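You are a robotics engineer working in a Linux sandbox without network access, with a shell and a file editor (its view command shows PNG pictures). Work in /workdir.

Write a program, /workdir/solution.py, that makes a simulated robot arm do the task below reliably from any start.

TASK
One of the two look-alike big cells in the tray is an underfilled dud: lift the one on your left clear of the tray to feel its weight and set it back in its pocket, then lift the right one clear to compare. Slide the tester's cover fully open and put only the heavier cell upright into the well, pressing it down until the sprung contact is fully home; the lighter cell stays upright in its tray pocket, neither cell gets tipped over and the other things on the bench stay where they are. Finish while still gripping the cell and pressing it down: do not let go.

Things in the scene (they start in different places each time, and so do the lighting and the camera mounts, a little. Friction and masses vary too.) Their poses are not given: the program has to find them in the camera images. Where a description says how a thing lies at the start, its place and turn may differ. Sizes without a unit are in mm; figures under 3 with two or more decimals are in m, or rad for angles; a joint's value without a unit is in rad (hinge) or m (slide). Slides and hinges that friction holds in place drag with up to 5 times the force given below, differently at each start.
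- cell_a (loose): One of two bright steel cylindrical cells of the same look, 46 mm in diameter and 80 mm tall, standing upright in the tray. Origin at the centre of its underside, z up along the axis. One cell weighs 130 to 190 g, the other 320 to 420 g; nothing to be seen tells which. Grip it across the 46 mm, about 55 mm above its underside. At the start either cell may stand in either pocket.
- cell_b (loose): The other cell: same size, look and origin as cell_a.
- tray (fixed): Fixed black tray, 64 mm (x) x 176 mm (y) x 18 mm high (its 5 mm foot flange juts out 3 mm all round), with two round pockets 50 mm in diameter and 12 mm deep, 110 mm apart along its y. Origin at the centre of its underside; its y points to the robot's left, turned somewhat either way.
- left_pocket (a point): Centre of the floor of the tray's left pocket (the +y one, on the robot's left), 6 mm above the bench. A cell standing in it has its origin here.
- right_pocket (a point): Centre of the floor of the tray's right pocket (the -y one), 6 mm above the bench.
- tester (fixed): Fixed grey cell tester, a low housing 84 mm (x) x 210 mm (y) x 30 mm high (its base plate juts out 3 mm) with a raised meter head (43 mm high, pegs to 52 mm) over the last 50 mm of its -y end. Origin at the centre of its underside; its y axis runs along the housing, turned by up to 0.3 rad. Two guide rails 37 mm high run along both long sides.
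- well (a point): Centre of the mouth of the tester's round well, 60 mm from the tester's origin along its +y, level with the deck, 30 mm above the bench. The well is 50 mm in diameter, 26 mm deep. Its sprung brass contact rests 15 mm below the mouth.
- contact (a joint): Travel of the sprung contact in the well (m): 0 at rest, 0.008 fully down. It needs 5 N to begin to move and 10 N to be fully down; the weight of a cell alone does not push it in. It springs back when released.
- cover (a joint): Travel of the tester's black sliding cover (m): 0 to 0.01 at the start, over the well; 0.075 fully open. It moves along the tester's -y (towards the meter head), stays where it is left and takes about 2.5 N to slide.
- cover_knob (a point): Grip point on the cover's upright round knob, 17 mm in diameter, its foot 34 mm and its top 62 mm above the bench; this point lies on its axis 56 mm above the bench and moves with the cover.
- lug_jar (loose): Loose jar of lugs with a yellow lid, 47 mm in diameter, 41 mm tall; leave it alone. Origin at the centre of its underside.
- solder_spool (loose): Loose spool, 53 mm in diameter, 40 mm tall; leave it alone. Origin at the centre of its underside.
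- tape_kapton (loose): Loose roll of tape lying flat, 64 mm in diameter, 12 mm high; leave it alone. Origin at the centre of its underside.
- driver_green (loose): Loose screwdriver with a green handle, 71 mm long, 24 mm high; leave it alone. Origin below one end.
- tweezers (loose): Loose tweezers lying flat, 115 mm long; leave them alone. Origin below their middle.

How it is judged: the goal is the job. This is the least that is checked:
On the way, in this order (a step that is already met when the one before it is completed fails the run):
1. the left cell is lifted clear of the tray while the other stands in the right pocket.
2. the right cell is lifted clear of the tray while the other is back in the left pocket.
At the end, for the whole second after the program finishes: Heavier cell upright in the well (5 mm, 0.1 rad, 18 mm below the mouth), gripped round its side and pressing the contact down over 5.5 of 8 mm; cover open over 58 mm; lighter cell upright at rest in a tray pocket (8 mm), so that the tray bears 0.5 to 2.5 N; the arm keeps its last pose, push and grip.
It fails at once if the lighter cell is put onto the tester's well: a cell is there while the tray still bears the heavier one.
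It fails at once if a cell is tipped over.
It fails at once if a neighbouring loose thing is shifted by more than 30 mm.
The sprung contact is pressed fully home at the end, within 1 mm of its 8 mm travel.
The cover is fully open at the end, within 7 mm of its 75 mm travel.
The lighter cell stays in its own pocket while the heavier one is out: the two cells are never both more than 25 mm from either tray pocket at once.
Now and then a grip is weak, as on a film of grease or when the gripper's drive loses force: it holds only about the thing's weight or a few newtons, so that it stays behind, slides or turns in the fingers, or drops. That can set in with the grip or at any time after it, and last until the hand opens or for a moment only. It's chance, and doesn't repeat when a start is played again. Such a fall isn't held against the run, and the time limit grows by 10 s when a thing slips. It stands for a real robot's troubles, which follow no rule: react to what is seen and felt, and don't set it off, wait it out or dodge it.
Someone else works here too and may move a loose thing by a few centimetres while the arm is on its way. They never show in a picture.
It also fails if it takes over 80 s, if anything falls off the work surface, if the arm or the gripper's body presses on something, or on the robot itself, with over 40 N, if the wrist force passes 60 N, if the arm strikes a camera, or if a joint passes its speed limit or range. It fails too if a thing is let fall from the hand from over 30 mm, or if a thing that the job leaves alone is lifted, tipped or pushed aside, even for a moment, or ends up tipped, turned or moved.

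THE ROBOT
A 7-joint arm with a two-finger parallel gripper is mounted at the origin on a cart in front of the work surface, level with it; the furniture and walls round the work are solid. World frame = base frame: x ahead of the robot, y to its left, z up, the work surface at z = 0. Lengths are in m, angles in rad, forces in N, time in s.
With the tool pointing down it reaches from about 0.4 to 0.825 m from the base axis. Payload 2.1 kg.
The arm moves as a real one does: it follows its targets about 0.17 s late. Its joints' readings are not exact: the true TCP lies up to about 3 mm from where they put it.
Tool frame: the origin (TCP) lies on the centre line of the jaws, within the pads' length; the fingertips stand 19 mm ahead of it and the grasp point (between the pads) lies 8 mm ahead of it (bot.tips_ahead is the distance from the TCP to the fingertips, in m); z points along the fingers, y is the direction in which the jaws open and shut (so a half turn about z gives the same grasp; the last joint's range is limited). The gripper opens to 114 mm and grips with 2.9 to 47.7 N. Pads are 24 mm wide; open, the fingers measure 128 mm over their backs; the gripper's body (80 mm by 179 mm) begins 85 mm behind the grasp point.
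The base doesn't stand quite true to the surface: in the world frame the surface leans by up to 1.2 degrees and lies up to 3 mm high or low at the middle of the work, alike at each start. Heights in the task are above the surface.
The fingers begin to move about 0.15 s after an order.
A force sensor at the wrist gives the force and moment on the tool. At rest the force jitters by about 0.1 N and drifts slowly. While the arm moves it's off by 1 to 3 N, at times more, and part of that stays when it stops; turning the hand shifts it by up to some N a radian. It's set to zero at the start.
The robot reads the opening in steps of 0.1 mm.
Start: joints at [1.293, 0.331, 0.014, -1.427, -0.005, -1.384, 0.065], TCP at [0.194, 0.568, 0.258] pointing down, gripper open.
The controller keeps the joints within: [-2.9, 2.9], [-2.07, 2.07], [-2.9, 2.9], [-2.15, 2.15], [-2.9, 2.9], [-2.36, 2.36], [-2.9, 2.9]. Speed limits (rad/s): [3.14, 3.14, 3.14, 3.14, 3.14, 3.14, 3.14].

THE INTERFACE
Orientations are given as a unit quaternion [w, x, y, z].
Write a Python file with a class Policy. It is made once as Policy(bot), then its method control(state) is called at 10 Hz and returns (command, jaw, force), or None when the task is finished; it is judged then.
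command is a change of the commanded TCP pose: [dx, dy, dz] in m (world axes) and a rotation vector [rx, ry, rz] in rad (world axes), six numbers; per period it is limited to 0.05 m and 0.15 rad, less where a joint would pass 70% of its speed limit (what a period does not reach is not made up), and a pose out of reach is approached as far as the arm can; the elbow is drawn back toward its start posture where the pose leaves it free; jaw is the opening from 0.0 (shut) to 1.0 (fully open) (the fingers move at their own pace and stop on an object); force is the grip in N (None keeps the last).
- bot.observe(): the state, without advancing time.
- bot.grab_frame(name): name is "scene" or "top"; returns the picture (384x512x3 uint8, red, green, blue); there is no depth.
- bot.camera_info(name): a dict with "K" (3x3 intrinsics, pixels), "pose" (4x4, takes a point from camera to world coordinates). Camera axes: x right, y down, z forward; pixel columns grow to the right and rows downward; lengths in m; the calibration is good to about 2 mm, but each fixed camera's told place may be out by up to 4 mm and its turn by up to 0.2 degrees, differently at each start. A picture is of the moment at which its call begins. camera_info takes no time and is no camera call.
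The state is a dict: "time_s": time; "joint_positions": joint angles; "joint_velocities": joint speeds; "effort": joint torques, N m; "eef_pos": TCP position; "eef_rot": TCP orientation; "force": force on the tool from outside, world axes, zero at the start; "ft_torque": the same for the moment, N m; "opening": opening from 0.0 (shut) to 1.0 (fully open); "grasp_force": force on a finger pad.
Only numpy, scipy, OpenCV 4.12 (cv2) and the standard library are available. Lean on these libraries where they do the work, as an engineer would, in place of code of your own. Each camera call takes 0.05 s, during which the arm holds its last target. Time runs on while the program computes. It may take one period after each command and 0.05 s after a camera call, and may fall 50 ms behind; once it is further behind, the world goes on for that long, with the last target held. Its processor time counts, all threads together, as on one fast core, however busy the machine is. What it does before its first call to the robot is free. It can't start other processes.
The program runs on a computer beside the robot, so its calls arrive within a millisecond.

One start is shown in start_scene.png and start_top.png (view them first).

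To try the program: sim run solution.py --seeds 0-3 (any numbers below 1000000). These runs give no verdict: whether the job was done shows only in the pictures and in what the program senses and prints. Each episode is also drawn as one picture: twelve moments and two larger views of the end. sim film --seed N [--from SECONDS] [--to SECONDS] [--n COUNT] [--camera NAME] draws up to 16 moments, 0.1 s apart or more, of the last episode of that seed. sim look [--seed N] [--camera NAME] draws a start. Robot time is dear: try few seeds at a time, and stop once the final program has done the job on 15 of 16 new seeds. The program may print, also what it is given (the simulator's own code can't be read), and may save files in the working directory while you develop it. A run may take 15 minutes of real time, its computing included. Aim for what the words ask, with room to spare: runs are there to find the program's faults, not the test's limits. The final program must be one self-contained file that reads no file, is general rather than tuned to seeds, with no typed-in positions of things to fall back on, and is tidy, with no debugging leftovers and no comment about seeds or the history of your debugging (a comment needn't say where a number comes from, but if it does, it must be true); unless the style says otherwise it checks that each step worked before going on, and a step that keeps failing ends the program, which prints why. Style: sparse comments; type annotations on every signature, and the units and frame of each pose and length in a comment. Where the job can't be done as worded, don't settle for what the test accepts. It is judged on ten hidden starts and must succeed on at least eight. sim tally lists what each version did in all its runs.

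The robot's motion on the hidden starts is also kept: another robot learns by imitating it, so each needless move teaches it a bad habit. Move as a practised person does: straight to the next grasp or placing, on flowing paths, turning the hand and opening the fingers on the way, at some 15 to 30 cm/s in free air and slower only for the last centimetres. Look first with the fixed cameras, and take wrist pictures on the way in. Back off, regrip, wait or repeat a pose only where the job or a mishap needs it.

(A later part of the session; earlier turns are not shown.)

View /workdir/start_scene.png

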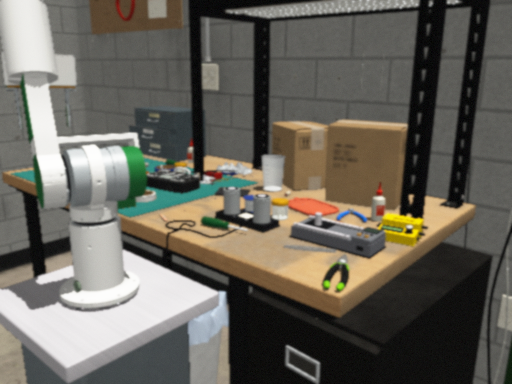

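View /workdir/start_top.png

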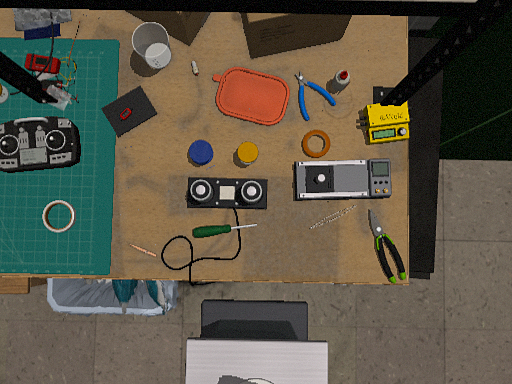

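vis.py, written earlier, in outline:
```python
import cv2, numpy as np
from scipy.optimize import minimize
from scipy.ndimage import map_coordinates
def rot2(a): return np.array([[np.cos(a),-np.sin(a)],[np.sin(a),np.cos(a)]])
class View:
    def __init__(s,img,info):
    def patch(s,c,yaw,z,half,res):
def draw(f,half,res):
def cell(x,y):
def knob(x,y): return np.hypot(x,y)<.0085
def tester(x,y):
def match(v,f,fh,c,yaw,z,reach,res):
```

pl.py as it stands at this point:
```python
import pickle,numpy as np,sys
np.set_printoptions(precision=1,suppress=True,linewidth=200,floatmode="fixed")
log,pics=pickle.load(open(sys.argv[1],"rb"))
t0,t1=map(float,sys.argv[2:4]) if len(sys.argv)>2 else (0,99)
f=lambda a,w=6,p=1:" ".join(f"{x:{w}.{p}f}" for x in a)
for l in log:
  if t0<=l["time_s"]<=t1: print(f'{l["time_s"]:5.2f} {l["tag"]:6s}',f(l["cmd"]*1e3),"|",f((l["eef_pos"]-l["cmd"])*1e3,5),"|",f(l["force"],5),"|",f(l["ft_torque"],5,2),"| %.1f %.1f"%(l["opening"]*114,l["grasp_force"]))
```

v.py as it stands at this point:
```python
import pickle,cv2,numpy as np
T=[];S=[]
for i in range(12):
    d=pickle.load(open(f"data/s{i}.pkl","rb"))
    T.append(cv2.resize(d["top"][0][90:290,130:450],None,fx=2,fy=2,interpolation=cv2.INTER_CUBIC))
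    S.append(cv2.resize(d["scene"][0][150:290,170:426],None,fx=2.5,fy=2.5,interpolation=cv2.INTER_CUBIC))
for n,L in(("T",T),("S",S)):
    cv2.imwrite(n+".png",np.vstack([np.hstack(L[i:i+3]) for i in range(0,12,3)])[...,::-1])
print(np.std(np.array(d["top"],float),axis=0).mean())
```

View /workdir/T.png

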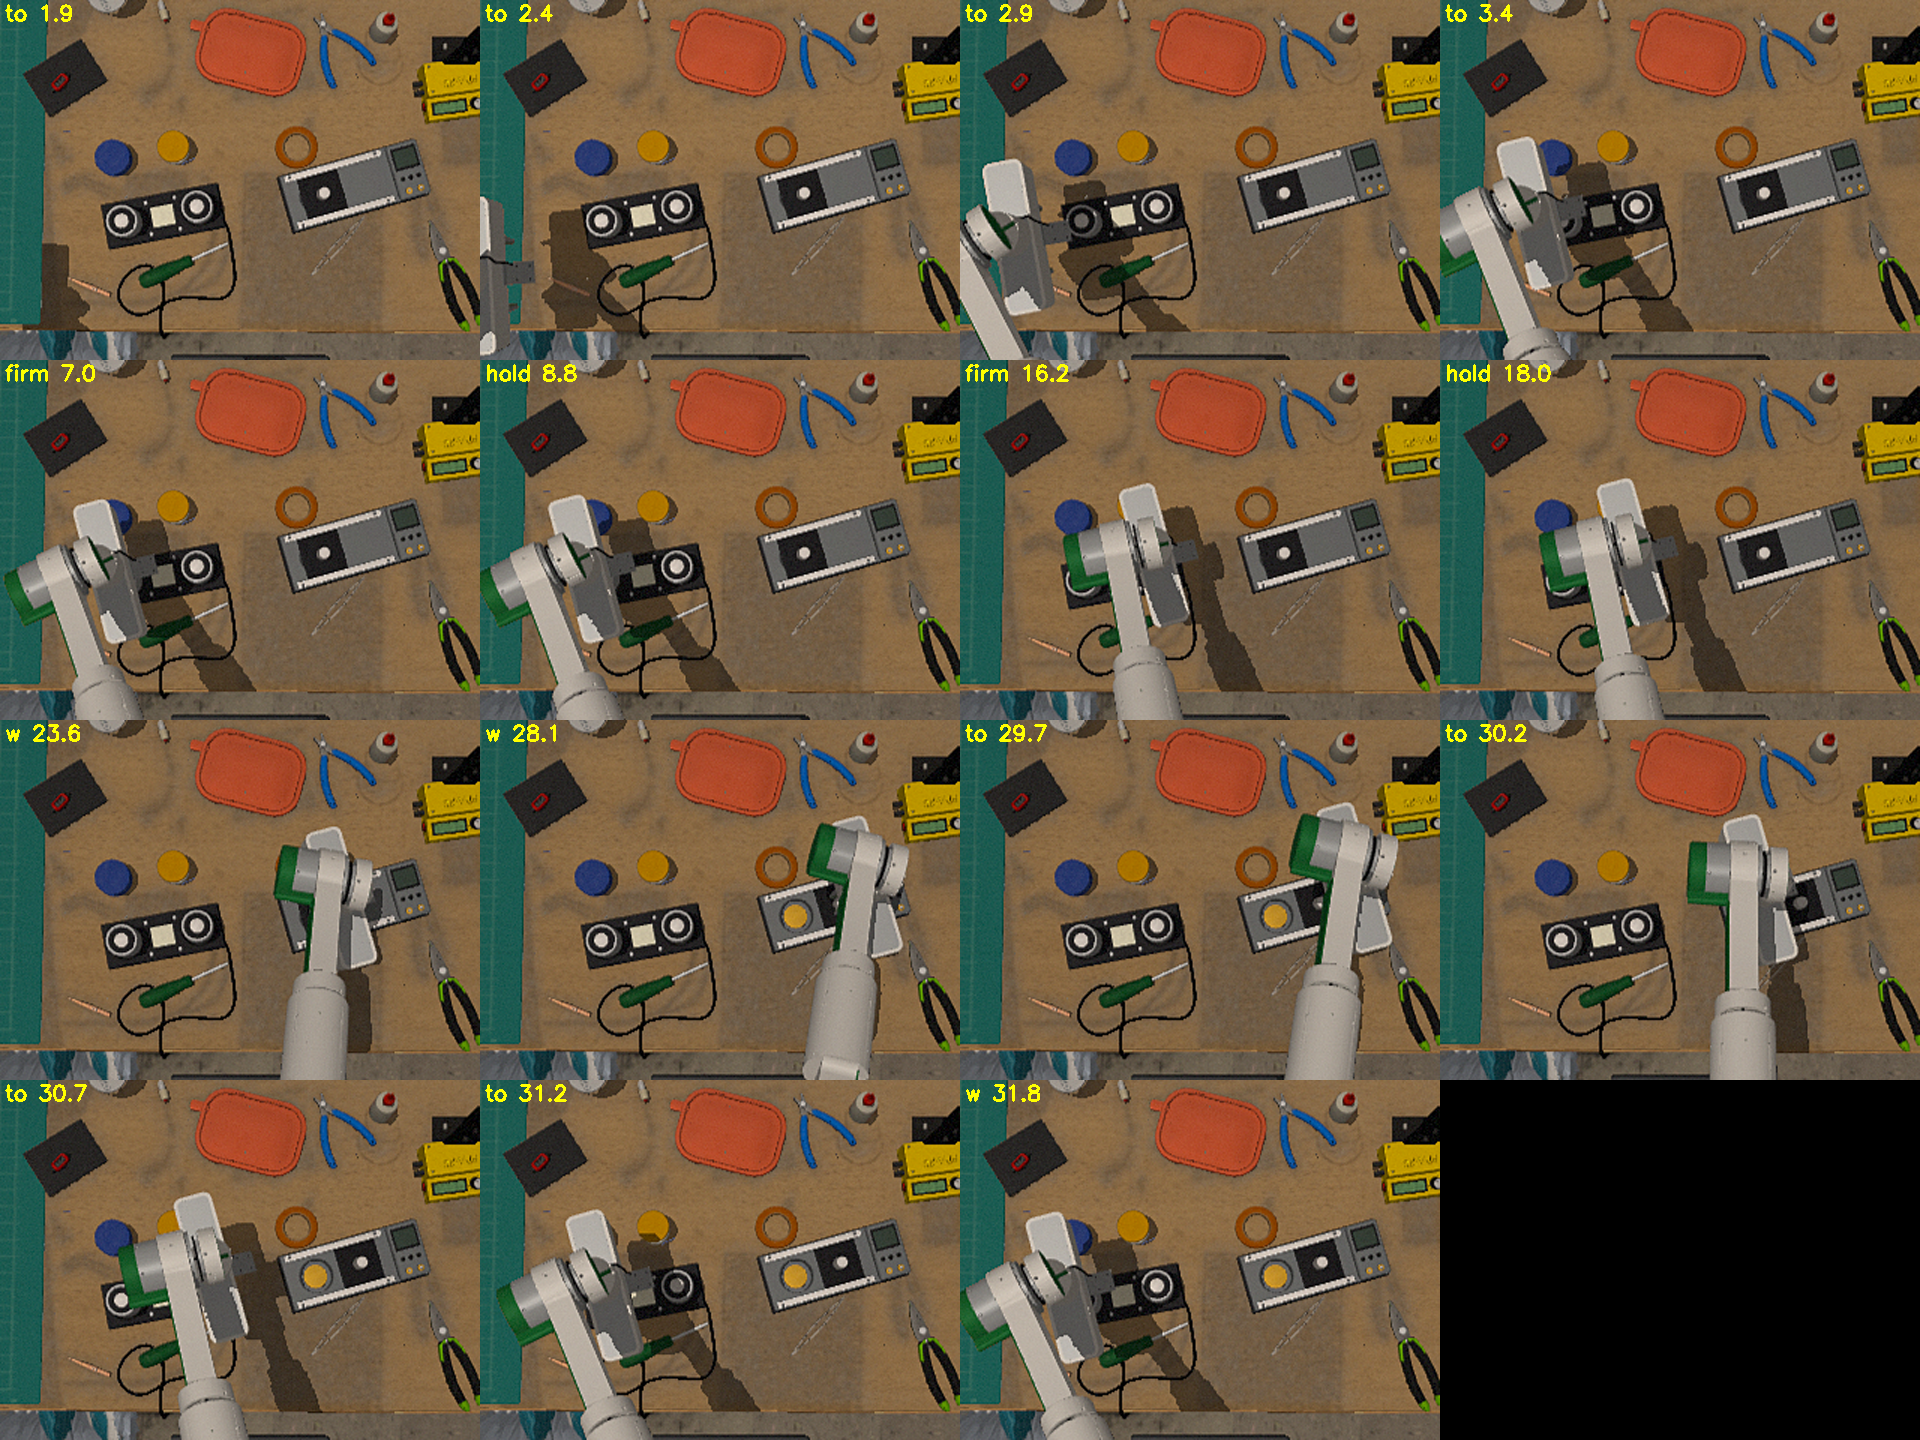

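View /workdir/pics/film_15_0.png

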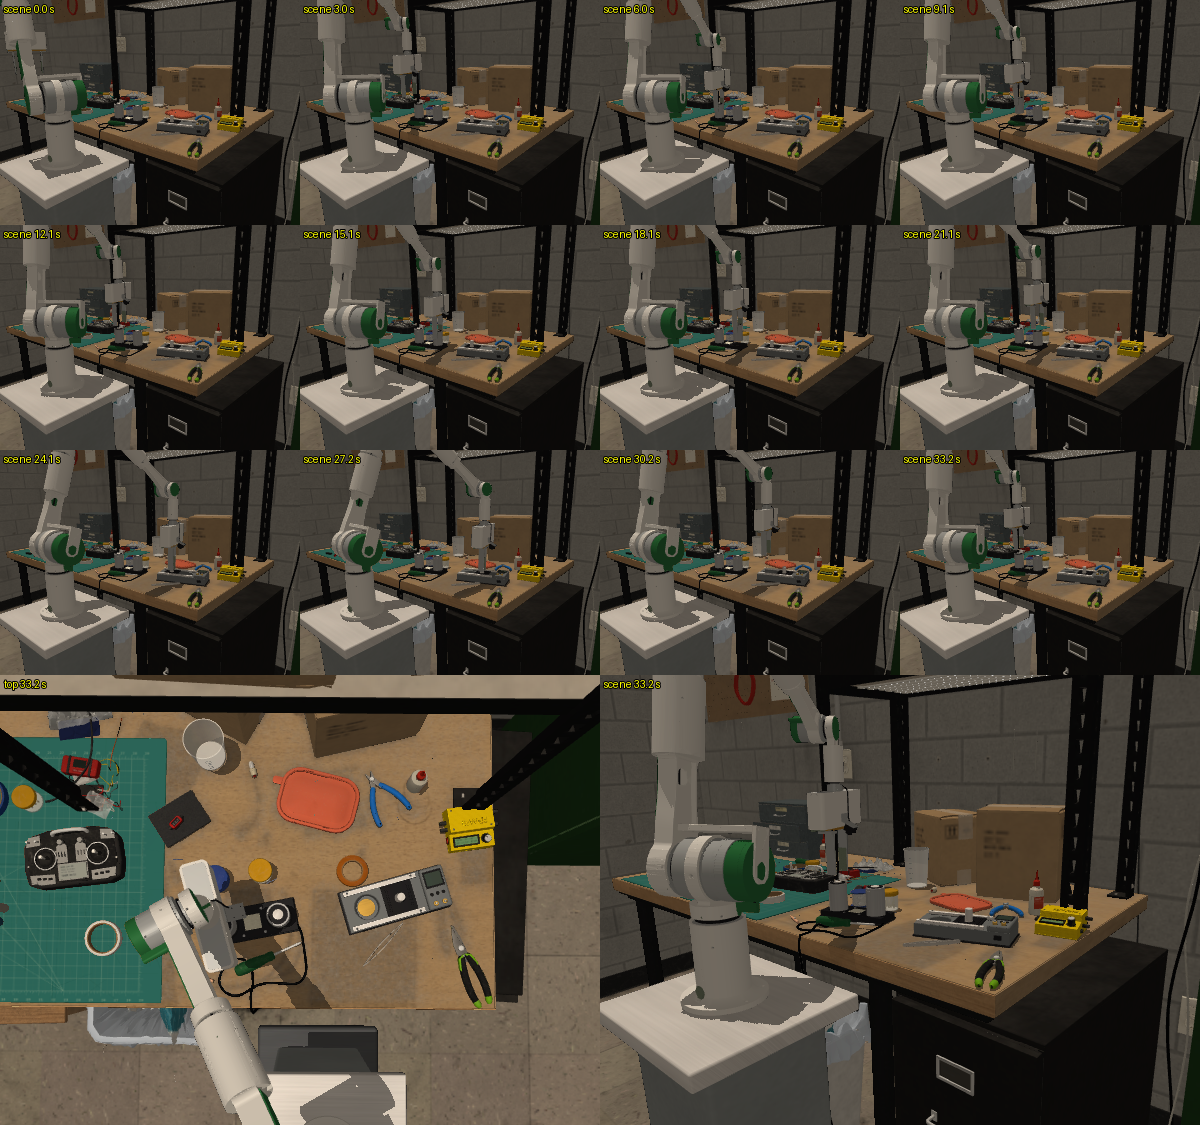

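```bash
cd /workdir; cat > v3.py <<'E'
from vis import *
import pickle
np.set_printoptions(precision=2,suppress=True)
D=[pickle.load(open(f"data/s{i}.pkl","rb")) for i in range(12)]
log,pics=pickle.load(open("log_exp1.pkl","rb"))
p=np.array([0.49747279,-0.11119713]);a=0.28245
L=[]
v=View(np.mean([q[2] for q in pics[-3:]],0),D[0]["top_i"])
for z in(.015,.03,.062): L.append(v.patch(p,a,z,(.05,.14),.0002))
cv2.imwrite("T.png",np.clip(np.vstack(L)*1.5,0,255).astype(np.uint8))
kc=p+rot2(a)@[0,-.04]; print("knob",rot2(-a)@(peak(match(v,knob,(.016,.016),kc,a,.062,np.array([.006,.02]),.001),kc,a,.001)[0]-p)*1e3)
v.img=(pics[-1][2][...,0].astype(np.float32)-pics[-1][2][...,2])
kc=p+rot2(a)@[0,.036]; r=peak(match(v,lambda x,y:np.hypot(x,y)<.017,(.024,.024),kc,a,.015,np.array([.006,.01]),.001),kc,a,.001);print("brass",rot2(-a)@(r[0]-p)*1e3,r[1])
for c in ([0.68,0.0],[.45,.42],[.35,-.26]):
  c=np.array(c);t=View(D[0]["top"][0],D[0]["top_i"]).patch(c,0,0,(.05,.05),.001)
  E=np.array([peak(cv2.matchTemplate(View(d["top"][0],d["top_i"]).patch(c,0,0,(.065,.065),.001),t,cv2.TM_CCOEFF_NORMED),c,0,.001)[0]-c for d in D])*1e3
  print((E-E.mean(0)).T)
for q in pics:
  v=View(q[2],D[0]["top_i"]); o=[]
  for c in ([0.44622257, 0.20773587],[0.4672353 , 0.10026872]):
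    c=np.array(c); r=peak(match(v,cell,(.024,.024),c,0,.086,.006,.001),c,0,.001); o+=[(r[0]-c)*1e3,round(float(r[1]),2)]
  print(q[0],o)
E
python3 v3.py
```

View /workdir/T.png

```text
knob [ -0.55 -30.62]
brass [ 0.22 35.23] 0.97315836
[[ 3.19 -2.7   3.96  0.42 -5.01 -1.04  1.35  2.04 -0.63  4.57  0.79 -6.94]
 [-0.49  5.51 -0.16 -3.47  0.19 -0.2  -1.57  0.67 -1.07  1.17  1.3  -1.89]]
[[ 3.43 -2.7   3.29 -1.   -3.46 -0.    0.02  0.37 -0.78  6.12  0.53 -5.8 ]
 [ 0.4   4.07  1.69 -3.93 -0.15 -0.87 -1.45 -0.2  -0.85  1.3   1.51 -1.52]]
[[ 2.15 -2.89  3.37 -0.32 -5.25 -1.24  2.19  2.15 -1.39  5.29  0.65 -4.71]
 [-0.38  4.87 -0.17 -4.92  1.96  0.98 -2.59 -0.19 -1.52  1.38  2.24 -1.65]]
to [array([-0.  , -0.01]), 0.96, array([0., 0.]), 0.97]
to [array([0.  , 0.01]), 0.96, array([-0.01, -0.  ]), 0.97]
to [array([-0., -0.]), 0.96, array([ 0.  , -0.01]), 0.97]
to [array([ 0., -0.]), 0.96, array([ 0.01, -0.01]), 0.97]
to [array([ 0.  , -0.02]), 0.96, array([ 0.  , -0.01]), 0.97]
to [array([-0.02, -0.16]), 0.83, array([ 0., -0.]), 0.97]
to [array([-1.05,  0.35]), 0.26, array([ 0.  , -0.03]), 0.97]
firm [array([ 6., -6.]), 0.2, array([ 0.  , -0.02]), 0.97]
hold [array([ 4.63, -2.97]), 0.19, array([ 0.01, -0.04]), 0.96]
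firm [array([0.86, 0.12]), 0.15, array([6., 5.]), 0.24]
hold [array([0.89, 0.14]), 0.11, array([6., 6.]), 0.19]
w [array([0.95, 0.33]), 0.96, array([ 1.05, -0.3 ]), 0.97]
w [array([0.95, 0.33]), 0.96, array([ 1.05, -0.29]), 0.96]
to [array([0.96, 0.34]), 0.96, array([ 1.05, -0.29]), 0.97]
to [array([0.95, 0.31]), 0.96, array([ 1.05, -0.29]), 0.97]
to [array([0.96, 0.37]), 0.84, array([-6.,  6.]), 0.1]
to [array([6., 6.]), 0.12, array([ 1.06, -0.43]), 0.83]
w [array([-3.47, -4.87]), 0.25, array([ 1.02, -0.3 ]), 0.94]
```

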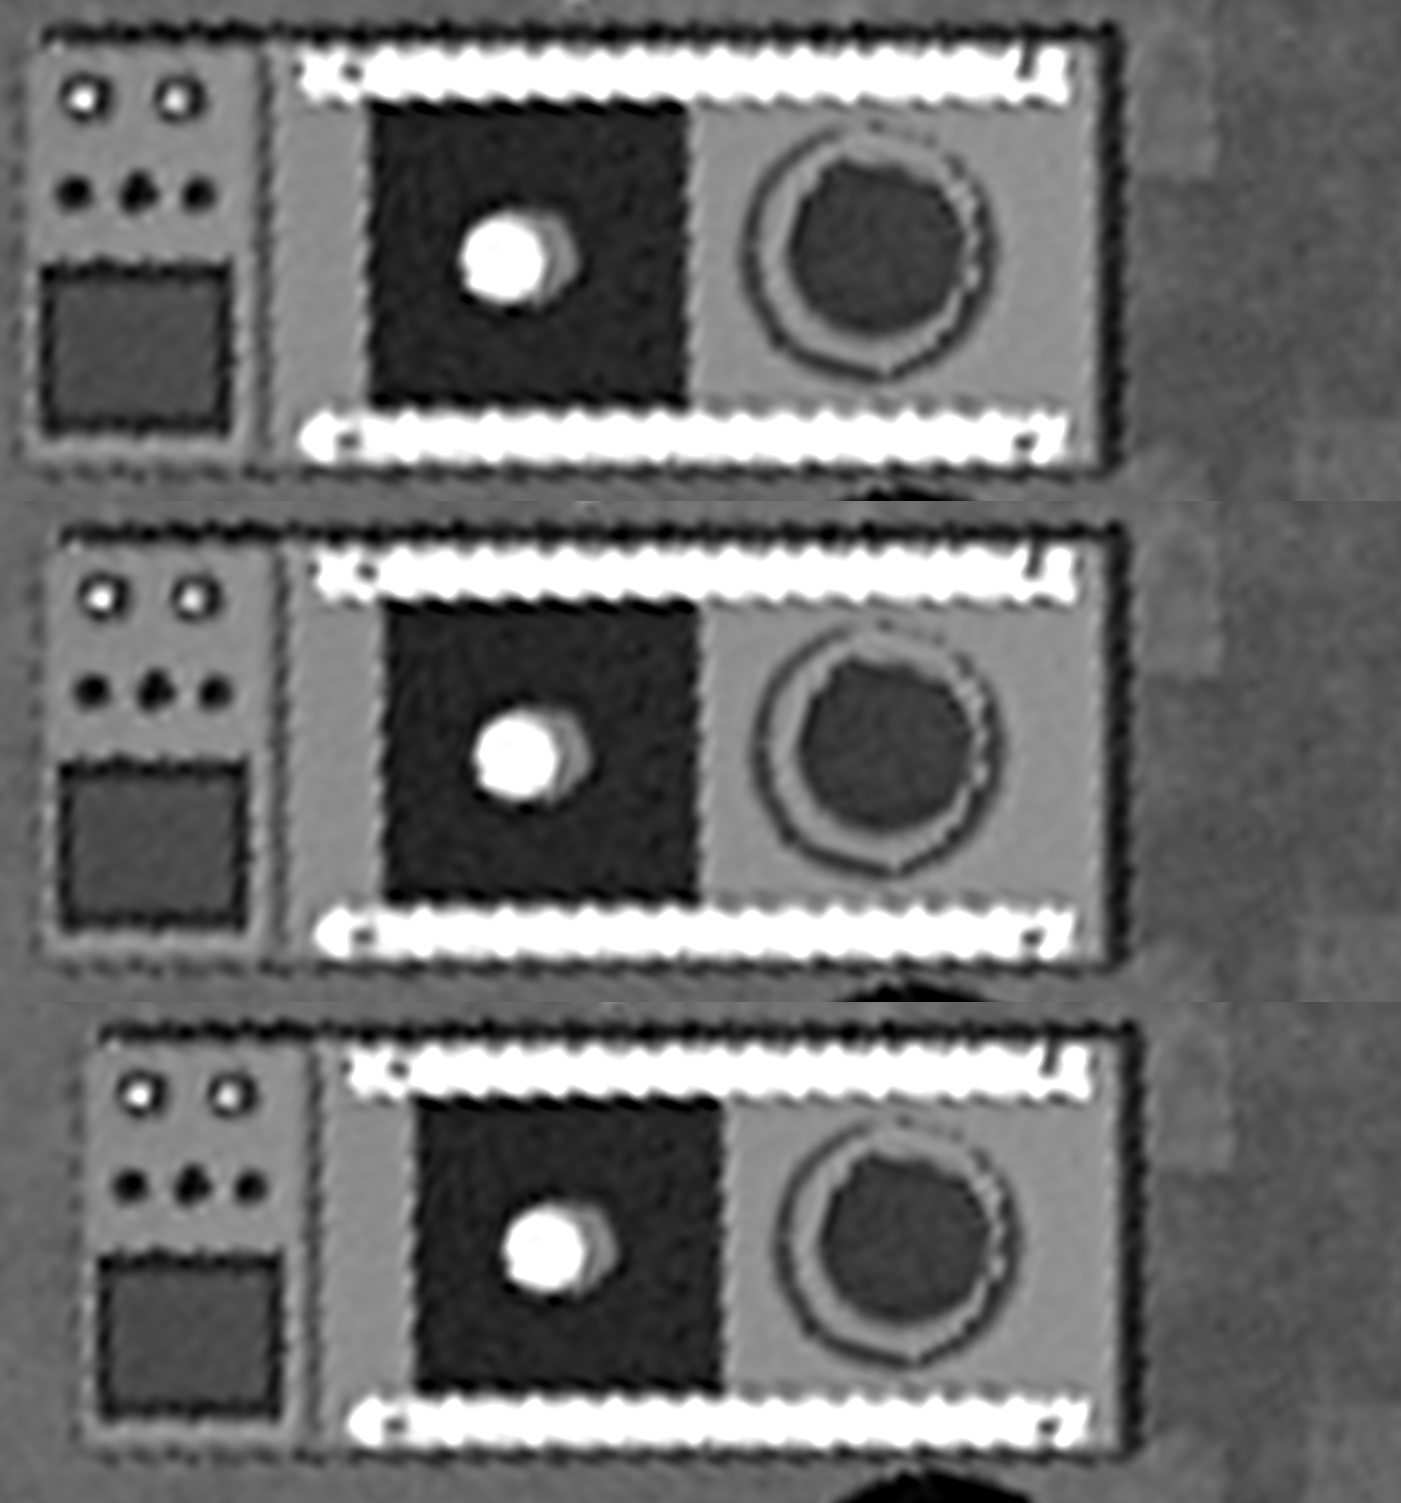

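```bash
cd /workdir; cat > solution.py <<'E'
"""Weigh two cells by hand, open the tester's cover and press the heavier cell into the well.

Units are m, rad, N and s. Poses are in the world frame unless a comment says otherwise.
A "seen" position is a world (x, y) as the top camera gives it; it is a few mm from where the
arm's readings put the same place, and that difference is felt whenever the fingers close.
"""
from collections.abc import Callable, Generator
from dataclasses import dataclass
from functools import cache
from typing import Any

import cv2
import numpy as np
from scipy.optimize import minimize
from scipy.spatial.transform import Rotation

cv2.setNumThreads(1)

Array = np.ndarray
Steps = Generator[None, None, Any]  # yields once per control period
Pattern = Callable[[Array, Array], Array]  # brightness at (x, y) in m, in a thing's own frame

DT = 0.1  # s, control period
START_TCP = np.array([0.194, 0.568, 0.258])  # m, world: the arm's target at the start
MAX_OPENING = 0.114  # m
GRASP_AHEAD = 0.008  # m, from the TCP to the grasp point along the fingers
SENSOR_BEHIND = 0.208  # m, from the TCP back to the point the wrist moment is taken about

# Sizes in m.
CELL_WIDTH, CELL_HEIGHT, CELL_GRIP = 0.046, 0.080, 0.055
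KNOB_WIDTH = 0.017
POCKET_PITCH, POCKET_DEPTH, PLAY = 0.110, 0.012, 0.002
COVER_TRAVEL, CONTACT_DEPTH, CONTACT_TRAVEL = 0.075, 0.015, 0.008
WELL_Y = 0.060  # along the tester's y from its origin
# Heights above the bench in m.
POCKET_Z, TRAY_Z, DECK_Z, RAIL_Z, KNOB_GRIP_Z, KNOB_TOP_Z = 0.006, 0.018, 0.030, 0.037, 0.056, 0.062
HOVER_Z = 0.128  # TCP height at which the fingertips pass over the cells
# The searched part of the bench: centre and half size in m, world (x, y).
WORK_CENTRE, WORK_HALF = np.array([0.56, 0.0]), np.array([0.24, 0.44])

CELL_GAP, KNOB_GAP = 0.082, 0.050  # m, finger openings on the way in
LIFT = 0.040  # m, height of the weighing lift
SPEED, ACCEL, CREEP = 0.28, 0.6, 0.025  # m/s in free air, m/s^2, m/s when feeling for contact
SOFT_GRIP, FIRM_GRIP, PRESS = 6.0, 40.0, 19.0  # N
TRIES = 4
UP = np.array([0.0, 0.0, 1.0])


class Failure(Exception):
    """A step cannot be completed."""


def axes(yaw: float) -> Array:
    """Rows: the x and y axes, in world (x, y), of a frame turned by yaw (rad)."""
    return np.array([[np.cos(yaw), np.sin(yaw)], [-np.sin(yaw), np.cos(yaw)]])


def at(xy: Array, z: float) -> Array:
    return np.array([xy[0], xy[1], z])


def norm(vector: Array) -> float:
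    return float(np.linalg.norm(vector))


# ---------------------------------------------------------------- vision

def cell_pattern(x: Array, y: Array) -> Array:
    r = np.hypot(x, y)
    return (r < 0.010) + 0.8 * ((r > 0.019) & (r < 0.023))


def knob_pattern(x: Array, y: Array) -> Array:
    return np.hypot(x, y) < KNOB_WIDTH / 2


def contact_pattern(x: Array, y: Array) -> Array:
    return np.hypot(x, y) < 0.0175


def tester_pattern(x: Array, y: Array) -> Array:
    rails = (abs(x) > 0.031) & (abs(x) < 0.042) & (abs(y - 0.024) < 0.0755)
    cover = (abs(x) <= 0.031) & (abs(y - 0.055) < 0.031) & (np.hypot(x, y - 0.055) > 0.009)
    display = (abs(x - 0.018) < 0.016) & (abs(y + 0.081) < 0.018)
    return np.select([rails, cover, display, abs(x) < 0.042], [1.0, 0.1, 0.2, 0.5], 0.25)


# Half sizes (x, y) of the patterns in m.
HALF_SIZE = {cell_pattern: (0.024, 0.024), knob_pattern: (0.016, 0.016),
             contact_pattern: (0.022, 0.022), tester_pattern: (0.044, 0.104)}


@cache
def template(pattern: Pattern, res: float) -> Array:
    """The pattern drawn at res m per pixel, rows along its x and columns along its y."""
    fine = 5
    rows, cols = (2 * round(half / res) + 1 for half in HALF_SIZE[pattern])
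    x, y = ((np.arange(n * fine) - (n * fine - 1) / 2) * res / fine for n in (rows, cols))
    image = pattern(x[:, None], y[None, :]).astype(np.float32)
    image = cv2.resize(image, (cols, rows), interpolation=cv2.INTER_AREA)
    return cv2.GaussianBlur(image, (0, 0), 0.0009 / res)


class TopView:
    """One picture from the top camera, searched in level planes of known height."""

    def __init__(self, bot: Any) -> None:
        red, green, blue = cv2.split(bot.grab_frame("top").astype(np.float32))
        info = bot.camera_info("top")
        self.projection = info["K"] @ np.linalg.inv(info["pose"])[:3]
        self.white = np.minimum(np.minimum(red, green), blue)
        self.yellow = (red - blue) / (red + blue + 20.0)

    def scores(self, pattern: Pattern, centre: Array, z: float, yaw: float,
               reach: Array | float, res: float) -> Array:
        """Correlation on a grid of pitch res (m), turned by yaw, within reach (m) of centre."""
        model = template(pattern, res)
        half = np.array(model.shape) // 2 + np.round(np.divide(reach, res)).astype(int)
        ex, ey = axes(yaw) * res
        corner = centre - half[0] * ex - half[1] * ey
        plane = np.column_stack([[*ey, 0, 0], [*ex, 0, 0], [*corner, z, 1]])
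        patch = cv2.warpPerspective(
            self.yellow if pattern is contact_pattern else self.white, self.projection @ plane,
            (2 * half[1] + 1, 2 * half[0] + 1), flags=cv2.INTER_CUBIC | cv2.WARP_INVERSE_MAP,
            borderMode=cv2.BORDER_REPLICATE)
        return cv2.matchTemplate(patch, model, cv2.TM_CCOEFF_NORMED)

    def find(self, pattern: Pattern, centre: Array, z: float, yaw: float = 0.0,
             reach: Array | float = 0.006, res: float = 0.001) -> tuple[Array, float]:
        """Seen position and score of the best match."""
        scores = self.scores(pattern, centre, z, yaw, reach, res)
        i, j = np.unravel_index(scores.argmax(), scores.shape)
        index = np.array([i, j]) - (np.array(scores.shape) - 1) / 2
        if 0 < i < scores.shape[0] - 1 and 0 < j < scores.shape[1] - 1:
            for k, (a, b, c) in enumerate((scores[i - 1:i + 2, j], scores[i, j - 1:j + 2])):
                index[k] += 0.5 * (a - c) / min(a - 2 * b + c, -1e-6)
        return centre + res * index @ axes(yaw), float(scores[i, j])

    def cells(self) -> list[Array]:
        """Seen positions of the upright cells in view, from left to right."""
        res, z = 0.002, POCKET_Z + CELL_HEIGHT
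        scores = self.scores(cell_pattern, WORK_CENTRE, z, 0.0, WORK_HALF, res)
        found = []
        for _ in range(2):
            j, i = cv2.minMaxLoc(scores)[3]
            cv2.circle(scores, (j, i), round(0.03 / res), -1.0, -1)
            xy, score = self.find(cell_pattern, WORK_CENTRE - WORK_HALF + res * np.array([i, j]), z)
            if score > 0.74:
                found.append(xy)
        return sorted(found, key=lambda xy: -xy[1])

    def tester(self) -> tuple[Array, float] | None:
        """Seen position of the tester's origin, and its yaw (rad)."""
        coarse = [(*self.find(tester_pattern, WORK_CENTRE, RAIL_Z, yaw, WORK_HALF, 0.004), yaw)
                  for yaw in np.linspace(-0.36, 0.36, 13)]
        xy, _, yaw = max(coarse, key=lambda match: match[1])
        fit = minimize(
            lambda q: -self.scores(tester_pattern, q[:2], RAIL_Z, q[2], 0.0, 0.001).item(),
            at(xy, yaw), method="Nelder-Mead",
            options={"initial_simplex": at(xy, yaw) + np.vstack([np.zeros(3), np.diag([0.002, 0.002, 0.03])]),
                     "xatol": 2e-4, "fatol": 1e-3, "maxfev": 120})
        return (fit.x[:2], float(fit.x[2])) if -fit.fun > 0.6 else None


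# ---------------------------------------------------------------- motion

def rounded_path(points: list[Array], radius: float = 0.04) -> Array:
    """Points 1 mm apart along a polyline whose corners are rounded over up to radius (m)."""
    corners = [points[0]]
    for point in points[1:]:
        if norm(point - corners[-1]) > 1e-5:
            corners.append(point)
    dense = [corners[0][None]]
    t = np.linspace(0, 1, 40)[:, None]
    for k, (a, b, c) in enumerate(zip(corners, corners[1:], corners[2:])):
        before = b + (a - b) * min(radius / norm(a - b), 1.0 if k == 0 else 0.5)
        after = b + (c - b) * min(radius / norm(c - b), 0.9 if k == len(corners) - 3 else 0.5)
        dense.append((1 - t) ** 2 * before + 2 * t * (1 - t) * b + t ** 2 * after)
    line = np.vstack([*dense, corners[-1]])
    length = np.r_[0, np.cumsum(np.linalg.norm(np.diff(line, axis=0), axis=1))]
    stations = np.linspace(0, length[-1], max(4, int(length[-1] / 0.001)))
    return np.column_stack([np.interp(stations, length, column) for column in line.T])


def timetable(path: Array, top: float, first: float, last: float) -> Array:
    """Time (s) at each point of an evenly spaced path; top, first and last are speeds (m/s)."""
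    pitch = max(norm(path[1] - path[0]), 1e-6)
    curvature = np.linalg.norm(np.diff(path, 2, axis=0), axis=1) / pitch ** 2
    speed = np.minimum(top, np.r_[first, np.sqrt(1.5 * ACCEL / (curvature + 1e-6)), last])
    gain = 2 * ACCEL * pitch * np.arange(len(path))
    squared = np.minimum.accumulate(speed ** 2 - gain) + gain
    squared = np.minimum.accumulate((squared + gain)[::-1])[::-1] - gain
    speed = np.sqrt(np.maximum(squared, 0.0))
    return np.r_[0, np.cumsum(2 * pitch / (speed[1:] + speed[:-1]))]


class Arm:
    """The arm's targets and readings, and moves with the tool pointing down."""

    def __init__(self, state: dict[str, Any]) -> None:
        self.sense(state)
        self.turn = Rotation.from_quat(np.roll(state["eef_rot"], -1))  # commanded, world
        jaws = self.turn.apply([0, 1, 0])
        self.yaw = float(np.arctan2(jaws[1], jaws[0]))  # rad, heading of the jaws' axis
        self.target = (START_TCP if norm(START_TCP - self.pos) < 0.008 else self.pos).copy()
        self.sent = self.target.copy()
        self.velocity = np.zeros(3)  # m/s, of the target
        self.gap, self.grip = self.opening, SOFT_GRIP  # m, N
        self.tare = self.wrench.copy()

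    def sense(self, state: dict[str, Any]) -> None:
        self.pos = np.array(state["eef_pos"])  # m, TCP
        self.wrench = np.r_[state["force"], state["ft_torque"]]  # N and N m, world axes
        self.opening = state["opening"] * MAX_OPENING  # m
        self.pad_force = state["grasp_force"]  # N

    def command(self) -> tuple[Array, float, float]:
        goal = Rotation.from_euler("xz", [np.pi, self.yaw + np.pi / 2])
        step = np.r_[self.target - self.sent, (goal * self.turn.inv()).as_rotvec()]
        self.sent, self.turn, self.velocity = self.target.copy(), goal, step[:3] / DT
        return step, min(self.gap / MAX_OPENING, 1.0), self.grip

    @property
    def force(self) -> Array:
        """Force on the tool (N, world axes) since the last tare."""
        return (self.wrench - self.tare)[:3]

    def holds(self, width: float) -> bool:
        return abs(self.opening - width) < 0.004

    def glide(self, points: list[Array], yaw: float | None = None, speed: float = SPEED,
              end_speed: float = 0.0, stop: Callable[[], bool] | None = None) -> Steps:
        """Move the TCP by way of points in one flowing motion; False if stop() cut it short."""
        path = rounded_path([self.target, *points])
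        heading = (path[1] - path[0]) / max(norm(path[1] - path[0]), 1e-9)
        times = timetable(path, speed, max(float(self.velocity @ heading), 0.0), end_speed)
        start_yaw = self.yaw
        swing = 0.0 if yaw is None else yaw - start_yaw
        count = max(1, round(times[-1] / DT), int(np.ceil(abs(swing) / 0.06)))
        for share in np.arange(1, count + 1) / count:
            self.target = np.array([np.interp(share * times[-1], times, axis) for axis in path.T])
            turned = min(share / 0.85, 1.0)
            self.yaw = start_yaw + swing * turned ** 2 * (3 - 2 * turned)
            yield
            if stop is not None and stop():
                return False
        return True

    def settle(self, tolerance: float = 0.003) -> Steps:
        """Let the arm catch up with its target to within tolerance (m)."""
        for _ in range(6):
            if norm(self.pos - self.target) < tolerance:
                return
            yield

    def give_way(self, directions: Array, deadband: float = 0.8) -> None:
        """Shift the target to ease the force along the given level unit vectors (rows)."""
        for direction in np.atleast_2d(directions):
            force = float(self.force[:2] @ direction)
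            excess = force - np.clip(force, -deadband, deadband)
            self.target[:2] += direction * np.clip(0.00015 * excess, -0.001, 0.001)

    def creep_down(self, lead: float = 0.004) -> None:
        """Lower the target a step, at most lead (m) below the TCP, which bounds the push."""
        self.target[2] = max(self.target[2] - CREEP * DT, self.pos[2] - lead)

    def close_on(self, width: float) -> Steps:
        """Tare, close softly on a thing of this width (m) and let it centre the hand.

        Returns how far it drew the hand along the jaws (m), or None if it is not there.
        """
        yield from self.settle(0.005)
        jaws = axes(self.yaw)[0]
        self.gap, self.grip = 0.0, SOFT_GRIP
        free, start = [self.wrench], self.pos
        for _ in range(15):
            yield
            if self.opening > width + 0.016:
                free.append(self.wrench)
                start = self.pos
            elif self.opening < width + 0.002 or self.pad_force > 0.7 * SOFT_GRIP:
                break
        self.tare = np.mean(free[-2:], axis=0)
        self.grip = FIRM_GRIP
        yield
        if not self.holds(width):
            return None
        self.target[:2] += jaws * ((self.pos - self.target)[:2] @ jaws)
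        return float((self.pos - start)[:2] @ jaws + 0.0005 * self.force[:2] @ jaws)

    def release(self, gap: float) -> Steps:
        """Ease off any push and open to gap (m); returns once the fingers are clear."""
        clear = min(self.opening + 0.012, gap - 0.003)
        self.target, self.gap = self.pos.copy(), gap
        for _ in range(10):
            yield
            if self.opening > clear:
                return


# ---------------------------------------------------------------- the job

@dataclass
class Cell:
    name: str
    pocket: Array  # seen position of its pocket
    xy: Array  # seen position of the cell
    base: float = POCKET_Z  # m, height of its underside above the bench
    weight: float = 0.0  # N


class Policy:
    def __init__(self, bot: Any) -> None:
        for pattern in HALF_SIZE:
            template(pattern, 0.001)
        self.bot = bot
        self.arm = Arm(bot.observe())
        self.cells: list[Cell] = []
        self.tray_yaw = self.tester_yaw = 0.0  # rad
        self.tester, self.knob, self.well = np.zeros((3, 2))  # seen positions
        self.shift = np.zeros(2)  # m, world (x, y): from a seen position to the arm's reading of it
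        self.hold = np.zeros(3)  # m, world axes: from the held cell's seen origin to the TCP
        self.job = self.run()

    def control(self, state: dict[str, Any]) -> tuple[Array, float, float] | None:
        self.arm.sense(state)
        try:
            next(self.job)
        except StopIteration:
            return None
        except Failure as failure:
            print(f"Stopped: {failure}")
            return None
        return self.arm.command()

    def run(self) -> Steps:
        self.survey()
        left, right = self.cells
        for _ in range(2):
            yield from self.weigh(left)
            yield from self.weigh(right)
            if abs(left.weight - right.weight) > 0.7:
                break
        else:
            raise Failure("the two cells feel equally heavy")
        heavy = max(self.cells, key=lambda cell: cell.weight)
        print(f"Left cell {left.weight:.2f} N, right cell {right.weight:.2f} N.")
        yield from self.open_cover(heavy)
        yield from self.load(heavy)
        print(f"The {heavy.name} cell is pressed home in the well.")

    # Looking

    def survey(self) -> None:
        for _ in range(TRIES):
            view = TopView(self.bot)
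            cells, tester = view.cells(), view.tester()
            if len(cells) < 2 or tester is None or abs(norm(cells[0] - cells[1]) - POCKET_PITCH) > 0.04:
                continue
            self.cells = [Cell(name, xy, xy) for name, xy in zip(("left", "right"), cells)]
            along = cells[0] - cells[1]
            self.tray_yaw = float(np.arctan2(-along[0], along[1]))
            self.tester, self.tester_yaw = tester
            self.well = self.tester + WELL_Y * axes(self.tester_yaw)[1]
            if self.spot_knob(view):
                return
        raise Failure("the two cells and the tester were not all found in the top picture")

    def spot_knob(self, view: TopView) -> bool:
        middle = self.well - COVER_TRAVEL / 2 * axes(self.tester_yaw)[1]
        xy, score = view.find(knob_pattern, middle, KNOB_TOP_Z, self.tester_yaw, np.array([0.004, 0.044]))
        if score > 0.75:
            self.knob = xy
        return score > 0.75

    def spot_cell(self, view: TopView, cell: Cell) -> bool:
        """Update where the cell stands; False if it is hidden or not upright."""
        xy, score = view.find(cell_pattern, cell.xy, cell.base + CELL_HEIGHT)
        if score < 0.78:
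            others = [other.xy for other in self.cells if other is not cell]
            free = [xy for xy in view.cells() if all(norm(xy - other) > 0.03 for other in others)]
            if not free:
                return False
            xy = free[0]
            for _ in range(2):
                xy, _ = view.find(cell_pattern, xy, self.height_under(xy) + CELL_HEIGHT)
        cell.xy, cell.base = xy, self.height_under(xy)
        return True

    def height_under(self, xy: Array) -> float:
        """Height (m) of what a cell seen at xy would be standing on."""
        pockets = [cell.pocket for cell in self.cells]
        if min(norm(xy - pocket) for pocket in pockets) < 0.006:
            return POCKET_Z
        if norm(xy - self.well) < 0.005:
            return DECK_Z - CONTACT_DEPTH
        if np.all(abs(axes(self.tray_yaw) @ (xy - np.mean(pockets, axis=0))) < [0.032, 0.088]):
            return TRAY_Z
        if np.all(abs(axes(self.tester_yaw) @ (xy - self.tester)) < [0.042, 0.105]):
            return DECK_Z
        return 0.0

    def remaining_travel(self) -> float:
        """How far (m) the cover has yet to slide, going by where its knob was last seen."""
        return COVER_TRAVEL - float((self.well - self.knob) @ axes(self.tester_yaw)[1])

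    def step_aside(self, xy: Array) -> Steps:
        """Take the open hand out of the top camera's line of sight to xy; returns a picture."""
        arm = self.arm
        yield from arm.release(CELL_GAP)
        z = max(arm.target[2], HOVER_Z + 0.025)
        yield from arm.glide([at(arm.target, z), at(xy + [0.0, 0.16], z)])
        yield from arm.settle(0.01)
        return TopView(self.bot)

    def find_again(self, cell: Cell) -> Steps:
        print(f"The {cell.name} cell is not in the fingers; looking for it.")
        for _ in range(2):
            view = yield from self.step_aside(self.arm.pos[:2])
            if self.spot_cell(view, cell):
                return
        raise Failure(f"the {cell.name} cell is nowhere to be seen standing upright")

    # Handling a cell

    def grip_pose(self, cell: Cell) -> Array:
        return at(cell.xy + self.shift, cell.base + CELL_GRIP + GRASP_AHEAD)

    def learn_shift(self, felt: Array) -> None:
        """Take over the part of a felt shift (m, world x, y) that lies along the jaws."""
        jaws = axes(self.arm.yaw)[0]
        self.shift = self.shift + jaws * ((felt - self.shift) @ jaws)

    def reach_for(self, cell: Cell, yaw: float) -> Steps:
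        """Bring the open fingers round the cell, with a last look at it before the arm hides it."""
        arm = self.arm
        arm.gap = CELL_GAP
        watching = norm(arm.pos[:2] - cell.xy) > 0.3

        def has_moved() -> bool:
            nonlocal watching
            if not watching or norm(arm.pos[:2] - cell.xy) > 0.16:
                return False
            watching, before = False, cell.xy
            self.spot_cell(TopView(self.bot), cell)
            return norm(cell.xy - before) > 0.002

        while True:
            goal = self.grip_pose(cell)
            hover = HOVER_Z + max(cell.base - POCKET_Z, 0.0)
            if abs(axes(arm.yaw)[0] @ (goal - arm.target)[:2]) < 0.006 and abs(goal - arm.target)[2] < 0.03 \
                    and norm(goal - arm.target) < POCKET_PITCH + 0.02 and abs(yaw - arm.yaw) < 0.05:
                route = [goal]  # in line with the gap between the fingers
            elif arm.target[2] < hover:
                route = [at(arm.target, hover), at(goal, hover), goal]
            else:
                route = [at(goal, hover), goal]
            if (yield from arm.glide(route, yaw, stop=has_moved)):
                return

    def grasp(self, cell: Cell) -> Steps:
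        """Close on the cell and note how it sits in the hand; False if it is not there."""
        arm = self.arm
        drawn = yield from arm.close_on(CELL_WIDTH)
        if drawn is None:
            return False
        centre = arm.pos[:2].copy()
        if abs(drawn) > 0.0007 and cell.base == POCKET_Z:
            # A cell draws the hand only once it has been pushed against its pocket's wall.
            centre += np.sign(drawn) * 0.8 * PLAY * axes(arm.yaw)[0]
        self.hold = at(centre - cell.xy, arm.pos[2] - cell.base)
        self.learn_shift(self.hold[:2])
        return True

    def dropped(self) -> bool:
        return not self.arm.holds(CELL_WIDTH)

    def step_off_rim(self, free: Array) -> Steps:
        """Unload the cell and shift it away from the point at which a rim bears on it.

        free is the wrench (N, N m) read while the cell hung in the air.
        """
        arm = self.arm
        wrenches = [arm.wrench]
        yield
        wrenches.append(arm.wrench)
        fx, fy, fz, mx, my, _ = np.mean(wrenches, axis=0) - free
        lever = SENSOR_BEHIND + self.hold[2]
        bearing = np.array([-my - lever * fx, mx - lever * fy]) / max(fz, 1.0)
        away = -0.0022 * bearing / max(norm(bearing), 1e-6)
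        raised = at(arm.target, arm.pos[2] + 0.004)
        yield from arm.glide([raised, raised + at(away, 0.0)], speed=CREEP)
        yield from arm.settle(0.0015)

    def set_down(self, cell: Cell) -> Steps:
        """Lower the held cell into its pocket; False if it met something well above the floor."""
        arm = self.arm
        seat = at(cell.pocket, POCKET_Z) + self.hold
        free = arm.tare - np.r_[cell.weight * UP, 0, 0, 0]
        bumps = 0

        def touching() -> bool:
            nonlocal bumps
            push = arm.wrench[2] - free[2]
            bumps = bumps + 1 if push > 1.5 else 0
            return bumps > 1 or push > 3.0

        above = seat + (POCKET_DEPTH + 0.002) * UP
        route = [above] if norm((arm.target - seat)[:2]) < 0.005 else [at(seat, arm.target[2]), above]
        if not (yield from arm.glide(route, speed=0.12, end_speed=CREEP, stop=touching)):
            return False
        for _ in range(TRIES + 1):
            for _ in range(25):
                arm.creep_down()
                arm.target[2] = max(arm.target[2], seat[2] - 0.001)
                yield
                height = arm.pos[2] - seat[2]
                if touching() or height < 0.001:
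                    break
            if height < POCKET_DEPTH - 0.003:
                cell.xy, cell.base = arm.pos[:2] - self.hold[:2], POCKET_Z
                return not self.dropped()
            if height > POCKET_DEPTH + 0.003 or self.dropped():
                break
            yield from self.step_off_rim(free)
        return False

    def weigh(self, cell: Cell) -> Steps:
        """Lift the cell clear of the tray, feel its weight and set it back."""
        arm = self.arm
        for _ in range(TRIES):
            yield from self.reach_for(cell, self.tray_yaw)
            if not (yield from self.grasp(cell)):
                yield from self.find_again(cell)
                continue
            foot = at(cell.xy, cell.base) + self.hold
            yield from arm.glide([foot + 0.006 * UP, foot + LIFT * UP], speed=0.12, stop=self.dropped)
            yield from arm.settle(0.002)
            loads = []
            for _ in range(4):
                yield
                loads.append(-arm.force[2])
            cell.weight = float(np.mean(loads))
            if self.dropped() or min(loads) < 0.6:
                yield from self.find_again(cell)
                continue
            seated = yield from self.set_down(cell)
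            lost = self.dropped()
            yield from arm.release(CELL_GAP)
            if lost:
                yield from self.find_again(cell)
            elif seated:
                if cell is self.cells[0]:
                    self.spot_cell(TopView(self.bot), self.cells[1])
                return
            else:
                print(f"The {cell.name} cell slid in the fingers or is not seated; gripping it afresh.")
        raise Failure(f"the {cell.name} cell could not be weighed and set back")

    # The tester

    def slide_cover(self) -> Steps:
        """Take the knob and draw it to the cover's end stop; False if the knob got away."""
        arm = self.arm
        across, along = axes(self.tester_yaw)
        goal = at(self.knob + self.shift, KNOB_GRIP_Z + GRASP_AHEAD)
        route = [at(arm.target, max(HOVER_Z, arm.target[2])), at(goal, HOVER_Z - 0.015), goal]
        for _ in arm.glide(route, self.tester_yaw):
            if norm((arm.pos - goal)[:2]) < 0.06:
                arm.gap = KNOB_GAP
            yield
        if (yield from arm.close_on(KNOB_WIDTH)) is None:
            return False
        start, travel = arm.pos[:2], self.remaining_travel()
        speed, stalls, offsets = 0.0, 0, []
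        for _ in range(50):
            before = arm.pos[:2]
            left = travel - (start - before) @ along
            speed = min(speed + ACCEL * DT / 2, float(np.clip(2.5 * left, 0.018, 0.09)))
            arm.target[:2] -= along * speed * DT
            arm.give_way(across)
            arm.target[2] += 0.00005 * np.clip(arm.force[2], -10, 10)
            yield
            offsets.append((arm.pos[:2] - self.knob) @ across)
            stalls = stalls + 1 if (before - arm.pos[:2]) @ along < 0.0005 and left < 0.004 else 0
            if not arm.holds(KNOB_WIDTH) or left < -0.014:
                return False
            if stalls > 1 or arm.force[:2] @ along > 28.0:
                break
        self.learn_shift(across * np.median(offsets))
        return True

    def open_cover(self, heavy: Cell) -> Steps:
        """Open the cover and go on to the heavy cell, from where the cover can be checked."""
        arm = self.arm
        along = axes(self.tester_yaw)[1]
        for _ in range(TRIES):
            if (yield from self.slide_cover()):
                yield from arm.release(CELL_GAP)
                self.spot_cell(TopView(self.bot), heavy)
                yield from self.reach_for(heavy, self.tester_yaw)
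                view = TopView(self.bot)
            else:
                view = yield from self.step_aside(self.knob)
            knob_seen = self.spot_knob(view)
            contact, score = view.find(contact_pattern, self.well, DECK_Z - CONTACT_DEPTH)
            if knob_seen and score > 0.8:
                # The knob's track, which the hand has felt, runs through the well's centre.
                self.well = self.knob + along * ((contact - self.knob) @ along)
            if not knob_seen:
                knob_seen = self.spot_knob((yield from self.step_aside(self.well)))
            if knob_seen and self.remaining_travel() < 0.004:
                return
            print("The cover is not fully open; taking the knob again.")
        raise Failure("the cover could not be opened fully")

    def carry(self, cell: Cell) -> Steps:
        """Take the held cell to just above the well; False if it did not come along."""
        arm = self.arm
        jaws = axes(arm.yaw)[0]
        # The fingers centre the cell along the jaws only; across them it keeps its offset.
        xy = self.well + self.hold[:2] + jaws * ((self.shift - self.hold[:2]) @ jaws)
        foot = at(cell.xy, cell.base) + self.hold
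        low, high = RAIL_Z + 0.025 + self.hold[2], POCKET_Z + CELL_HEIGHT + 0.022 + self.hold[2]
        other = next(other for other in self.cells if other is not cell)
        way = self.well - cell.xy
        share = float((other.xy - cell.xy) @ way / max(way @ way, 1e-6))
        if 0 < share < 1 and norm(cell.xy + share * way - other.xy) < 0.09:
            route = [at(foot, high), at(xy, high)]
        else:
            route = [at(foot, low + 0.005), at(xy, low)]
        weightless = 0

        def lost() -> bool:
            nonlocal weightless
            light = arm.pos[2] > foot[2] + 0.008 and -arm.force[2] < 0.3 * cell.weight
            weightless = weightless + 1 if light else 0
            return self.dropped() or weightless > 2

        route = [foot + 0.006 * UP, *route, at(xy, DECK_Z + 0.009 + self.hold[2])]
        return (yield from arm.glide(route, speed=0.22, end_speed=CREEP, stop=lost))

    def insert(self, cell: Cell) -> Steps:
        """Feel the held cell into the well and press it home; False if the grip gave way."""
        arm = self.arm
        deck = DECK_Z + self.hold[2]
        free = arm.wrench.copy()
        touch, hops = None, 0  # touch: TCP height (m) at which the cell first met something
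        for _ in range(120):
            before = arm.pos[2]
            arm.creep_down()
            yield
            push = arm.wrench[2] - free[2]
            if self.dropped() or arm.pos[2] < deck - CONTACT_DEPTH - 0.014:
                return False
            if push < 2.0:
                touch = None
                if push < 0.8:
                    free += 0.3 * (arm.wrench - free)
            elif touch is None:
                touch = arm.pos[2]
            elif touch - arm.pos[2] > 0.0025:
                return (yield from self.press(cell, touch))
            elif push > 7.0 and before - arm.pos[2] < 0.0004:
                hops += 1
                if hops > 8:
                    break
                yield from self.step_off_rim(free)
                touch = None
        raise Failure("the cell does not go into the well")

    def press(self, cell: Cell, touch: float) -> Steps:
        """Push until the contact bottoms out; touch is the TCP height (m) of its rest position."""
        arm = self.arm
        firm = 0
        for _ in range(40):
            before, push = arm.pos[2], arm.force[2] + cell.weight
            if push < 0.7 * PRESS:
                arm.creep_down(0.005)
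            else:
                arm.target[2] -= 0.00006 * (PRESS - push)
            arm.give_way(axes(arm.yaw), deadband=2.0)
            yield
            if self.dropped() or touch - arm.pos[2] > CONTACT_TRAVEL + 0.006:
                break
            firm = firm + 1 if push > 0.8 * PRESS and abs(before - arm.pos[2]) < 0.0002 else 0
            if firm > 3:
                return arm.pos[2] - self.hold[2] < DECK_Z - CONTACT_DEPTH + 0.003
        return False

    def load(self, cell: Cell) -> Steps:
        """Bring the cell to the well and finish pressing it down."""
        arm = self.arm
        for _ in range(TRIES):
            if norm(arm.target - self.grip_pose(cell)) > 0.002:
                yield from self.reach_for(cell, self.tester_yaw)
            if not (yield from self.grasp(cell)):
                yield from self.find_again(cell)
                continue
            if cell.base != DECK_Z - CONTACT_DEPTH and not (yield from self.carry(cell)):
                yield from self.find_again(cell)
                continue
            if (yield from self.insert(cell)):
                return
            if self.dropped():
                yield from self.find_again(cell)
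                continue
            print("The cell slid in the fingers under the push; gripping it afresh.")
            cell.xy, cell.base = self.well, DECK_Z - CONTACT_DEPTH
            yield from arm.release(CELL_GAP)
        raise Failure("the heavier cell could not be pressed home")
E
cat > devtail.py <<'E'

import pickle as _pk, time as _tm, os as _os
_P=Policy; _TV=TopView.__init__; _pics=[]
class _Bot:
    def __init__(s,b): s.b=b
    def __getattr__(s,n): return getattr(s.b,n)
    def grab_frame(s,n):
        im=s.b.grab_frame(n); _pics.append((n,s.b.observe(),im,s.b.camera_info(n))); return im
class Policy(_P):
    def __init__(s,bot):
        super().__init__(_Bot(bot)); s.log=[]
    def control(s,st):
        g=s.job; names=[]
        while g is not None and hasattr(g,"gi_code"): names.append(g.gi_code.co_name); g=g.gi_yieldfrom
        s.log.append(dict(st,cmd=s.arm.target.copy(),tag="/".join(n[:6] for n in names[-2:]).ljust(13),stack=names,shift=s.shift.copy(),hold=s.hold.copy(),well=s.well.copy(),knob=s.knob.copy(),cells=[c.xy.copy() for c in s.cells],yaw=s.arm.yaw,tare=s.arm.tare.copy()))
        try: r=super().control(st)
        except Exception:
            import traceback; traceback.print_exc(); r=None
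        if r is None:
            _pics.append(("scene",st,s.bot.b.grab_frame("scene"),s.bot.b.camera_info("scene")))
            hops=[l["stack"][-3:][0][:6]+"@%.1f"%l["time_s"] for a,l in zip(s.log,s.log[1:]) if "step_off_rim" in l["stack"] and "step_off_rim" not in a["stack"]]
            print("hops",hops,"shift",(s.shift*1e3).round(1),"cover left %.1f"%(s.remaining_travel()*1e3),"base z %.1f"%((s.arm.pos[2]-s.hold[2])*1e3),"F",s.arm.force.round(1),"xy",s.arm.pos[:2].round(3))
            _pk.dump((s.log,_pics),open("logs/new_%d.pkl"%(_tm.time()*1000),"wb"))
        return r
E
cat > go.sh <<'E'
#!/bin/bash
cd /workdir; mkdir -p logs; cat solution.py devtail.py > dev.py
for s in "$@"; do sim run dev.py --seeds $s | grep -v -e "^1 run" -e "printed:" | sed 's/(forces smoothed.*limit)//'; mv logs/new_*.pkl logs/$s.pkl; done
E
chmod +x go.sh
cat > tv.py <<'E'
import pickle,numpy as np,time,solution as S
np.set_printoptions(precision=2,suppress=True)
class B:
    def __init__(s,d): s.d=d
    def grab_frame(s,n): return s.d[n][0]
    def camera_info(s,n): return s.d[n+"_i"]
    def observe(s): return s.d["s"]
for i in range(12):
    p=S.Policy(B(pickle.load(open(f"data/s{i}.pkl","rb")))); t=time.time(); p.survey(); t=time.time()-t
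    v=S.TopView(p.bot)
    print(i,"%.3f %.3f"%(t,p.tester_yaw),S.axes(p.tester_yaw)@(p.knob-p.well)*1e3,v.scores(S.tester_pattern,p.tester,S.RAIL_Z,p.tester_yaw,0.,.001), np.sort(v.scores(S.knob_pattern,p.well-.05*S.axes(p.tester_yaw)[1],.062,p.tester_yaw,np.array([.004,.03]),.001).ravel())[-1])
E
python3 tv.py && ./go.sh 0 && python3 pl.py logs/0.pkl
```

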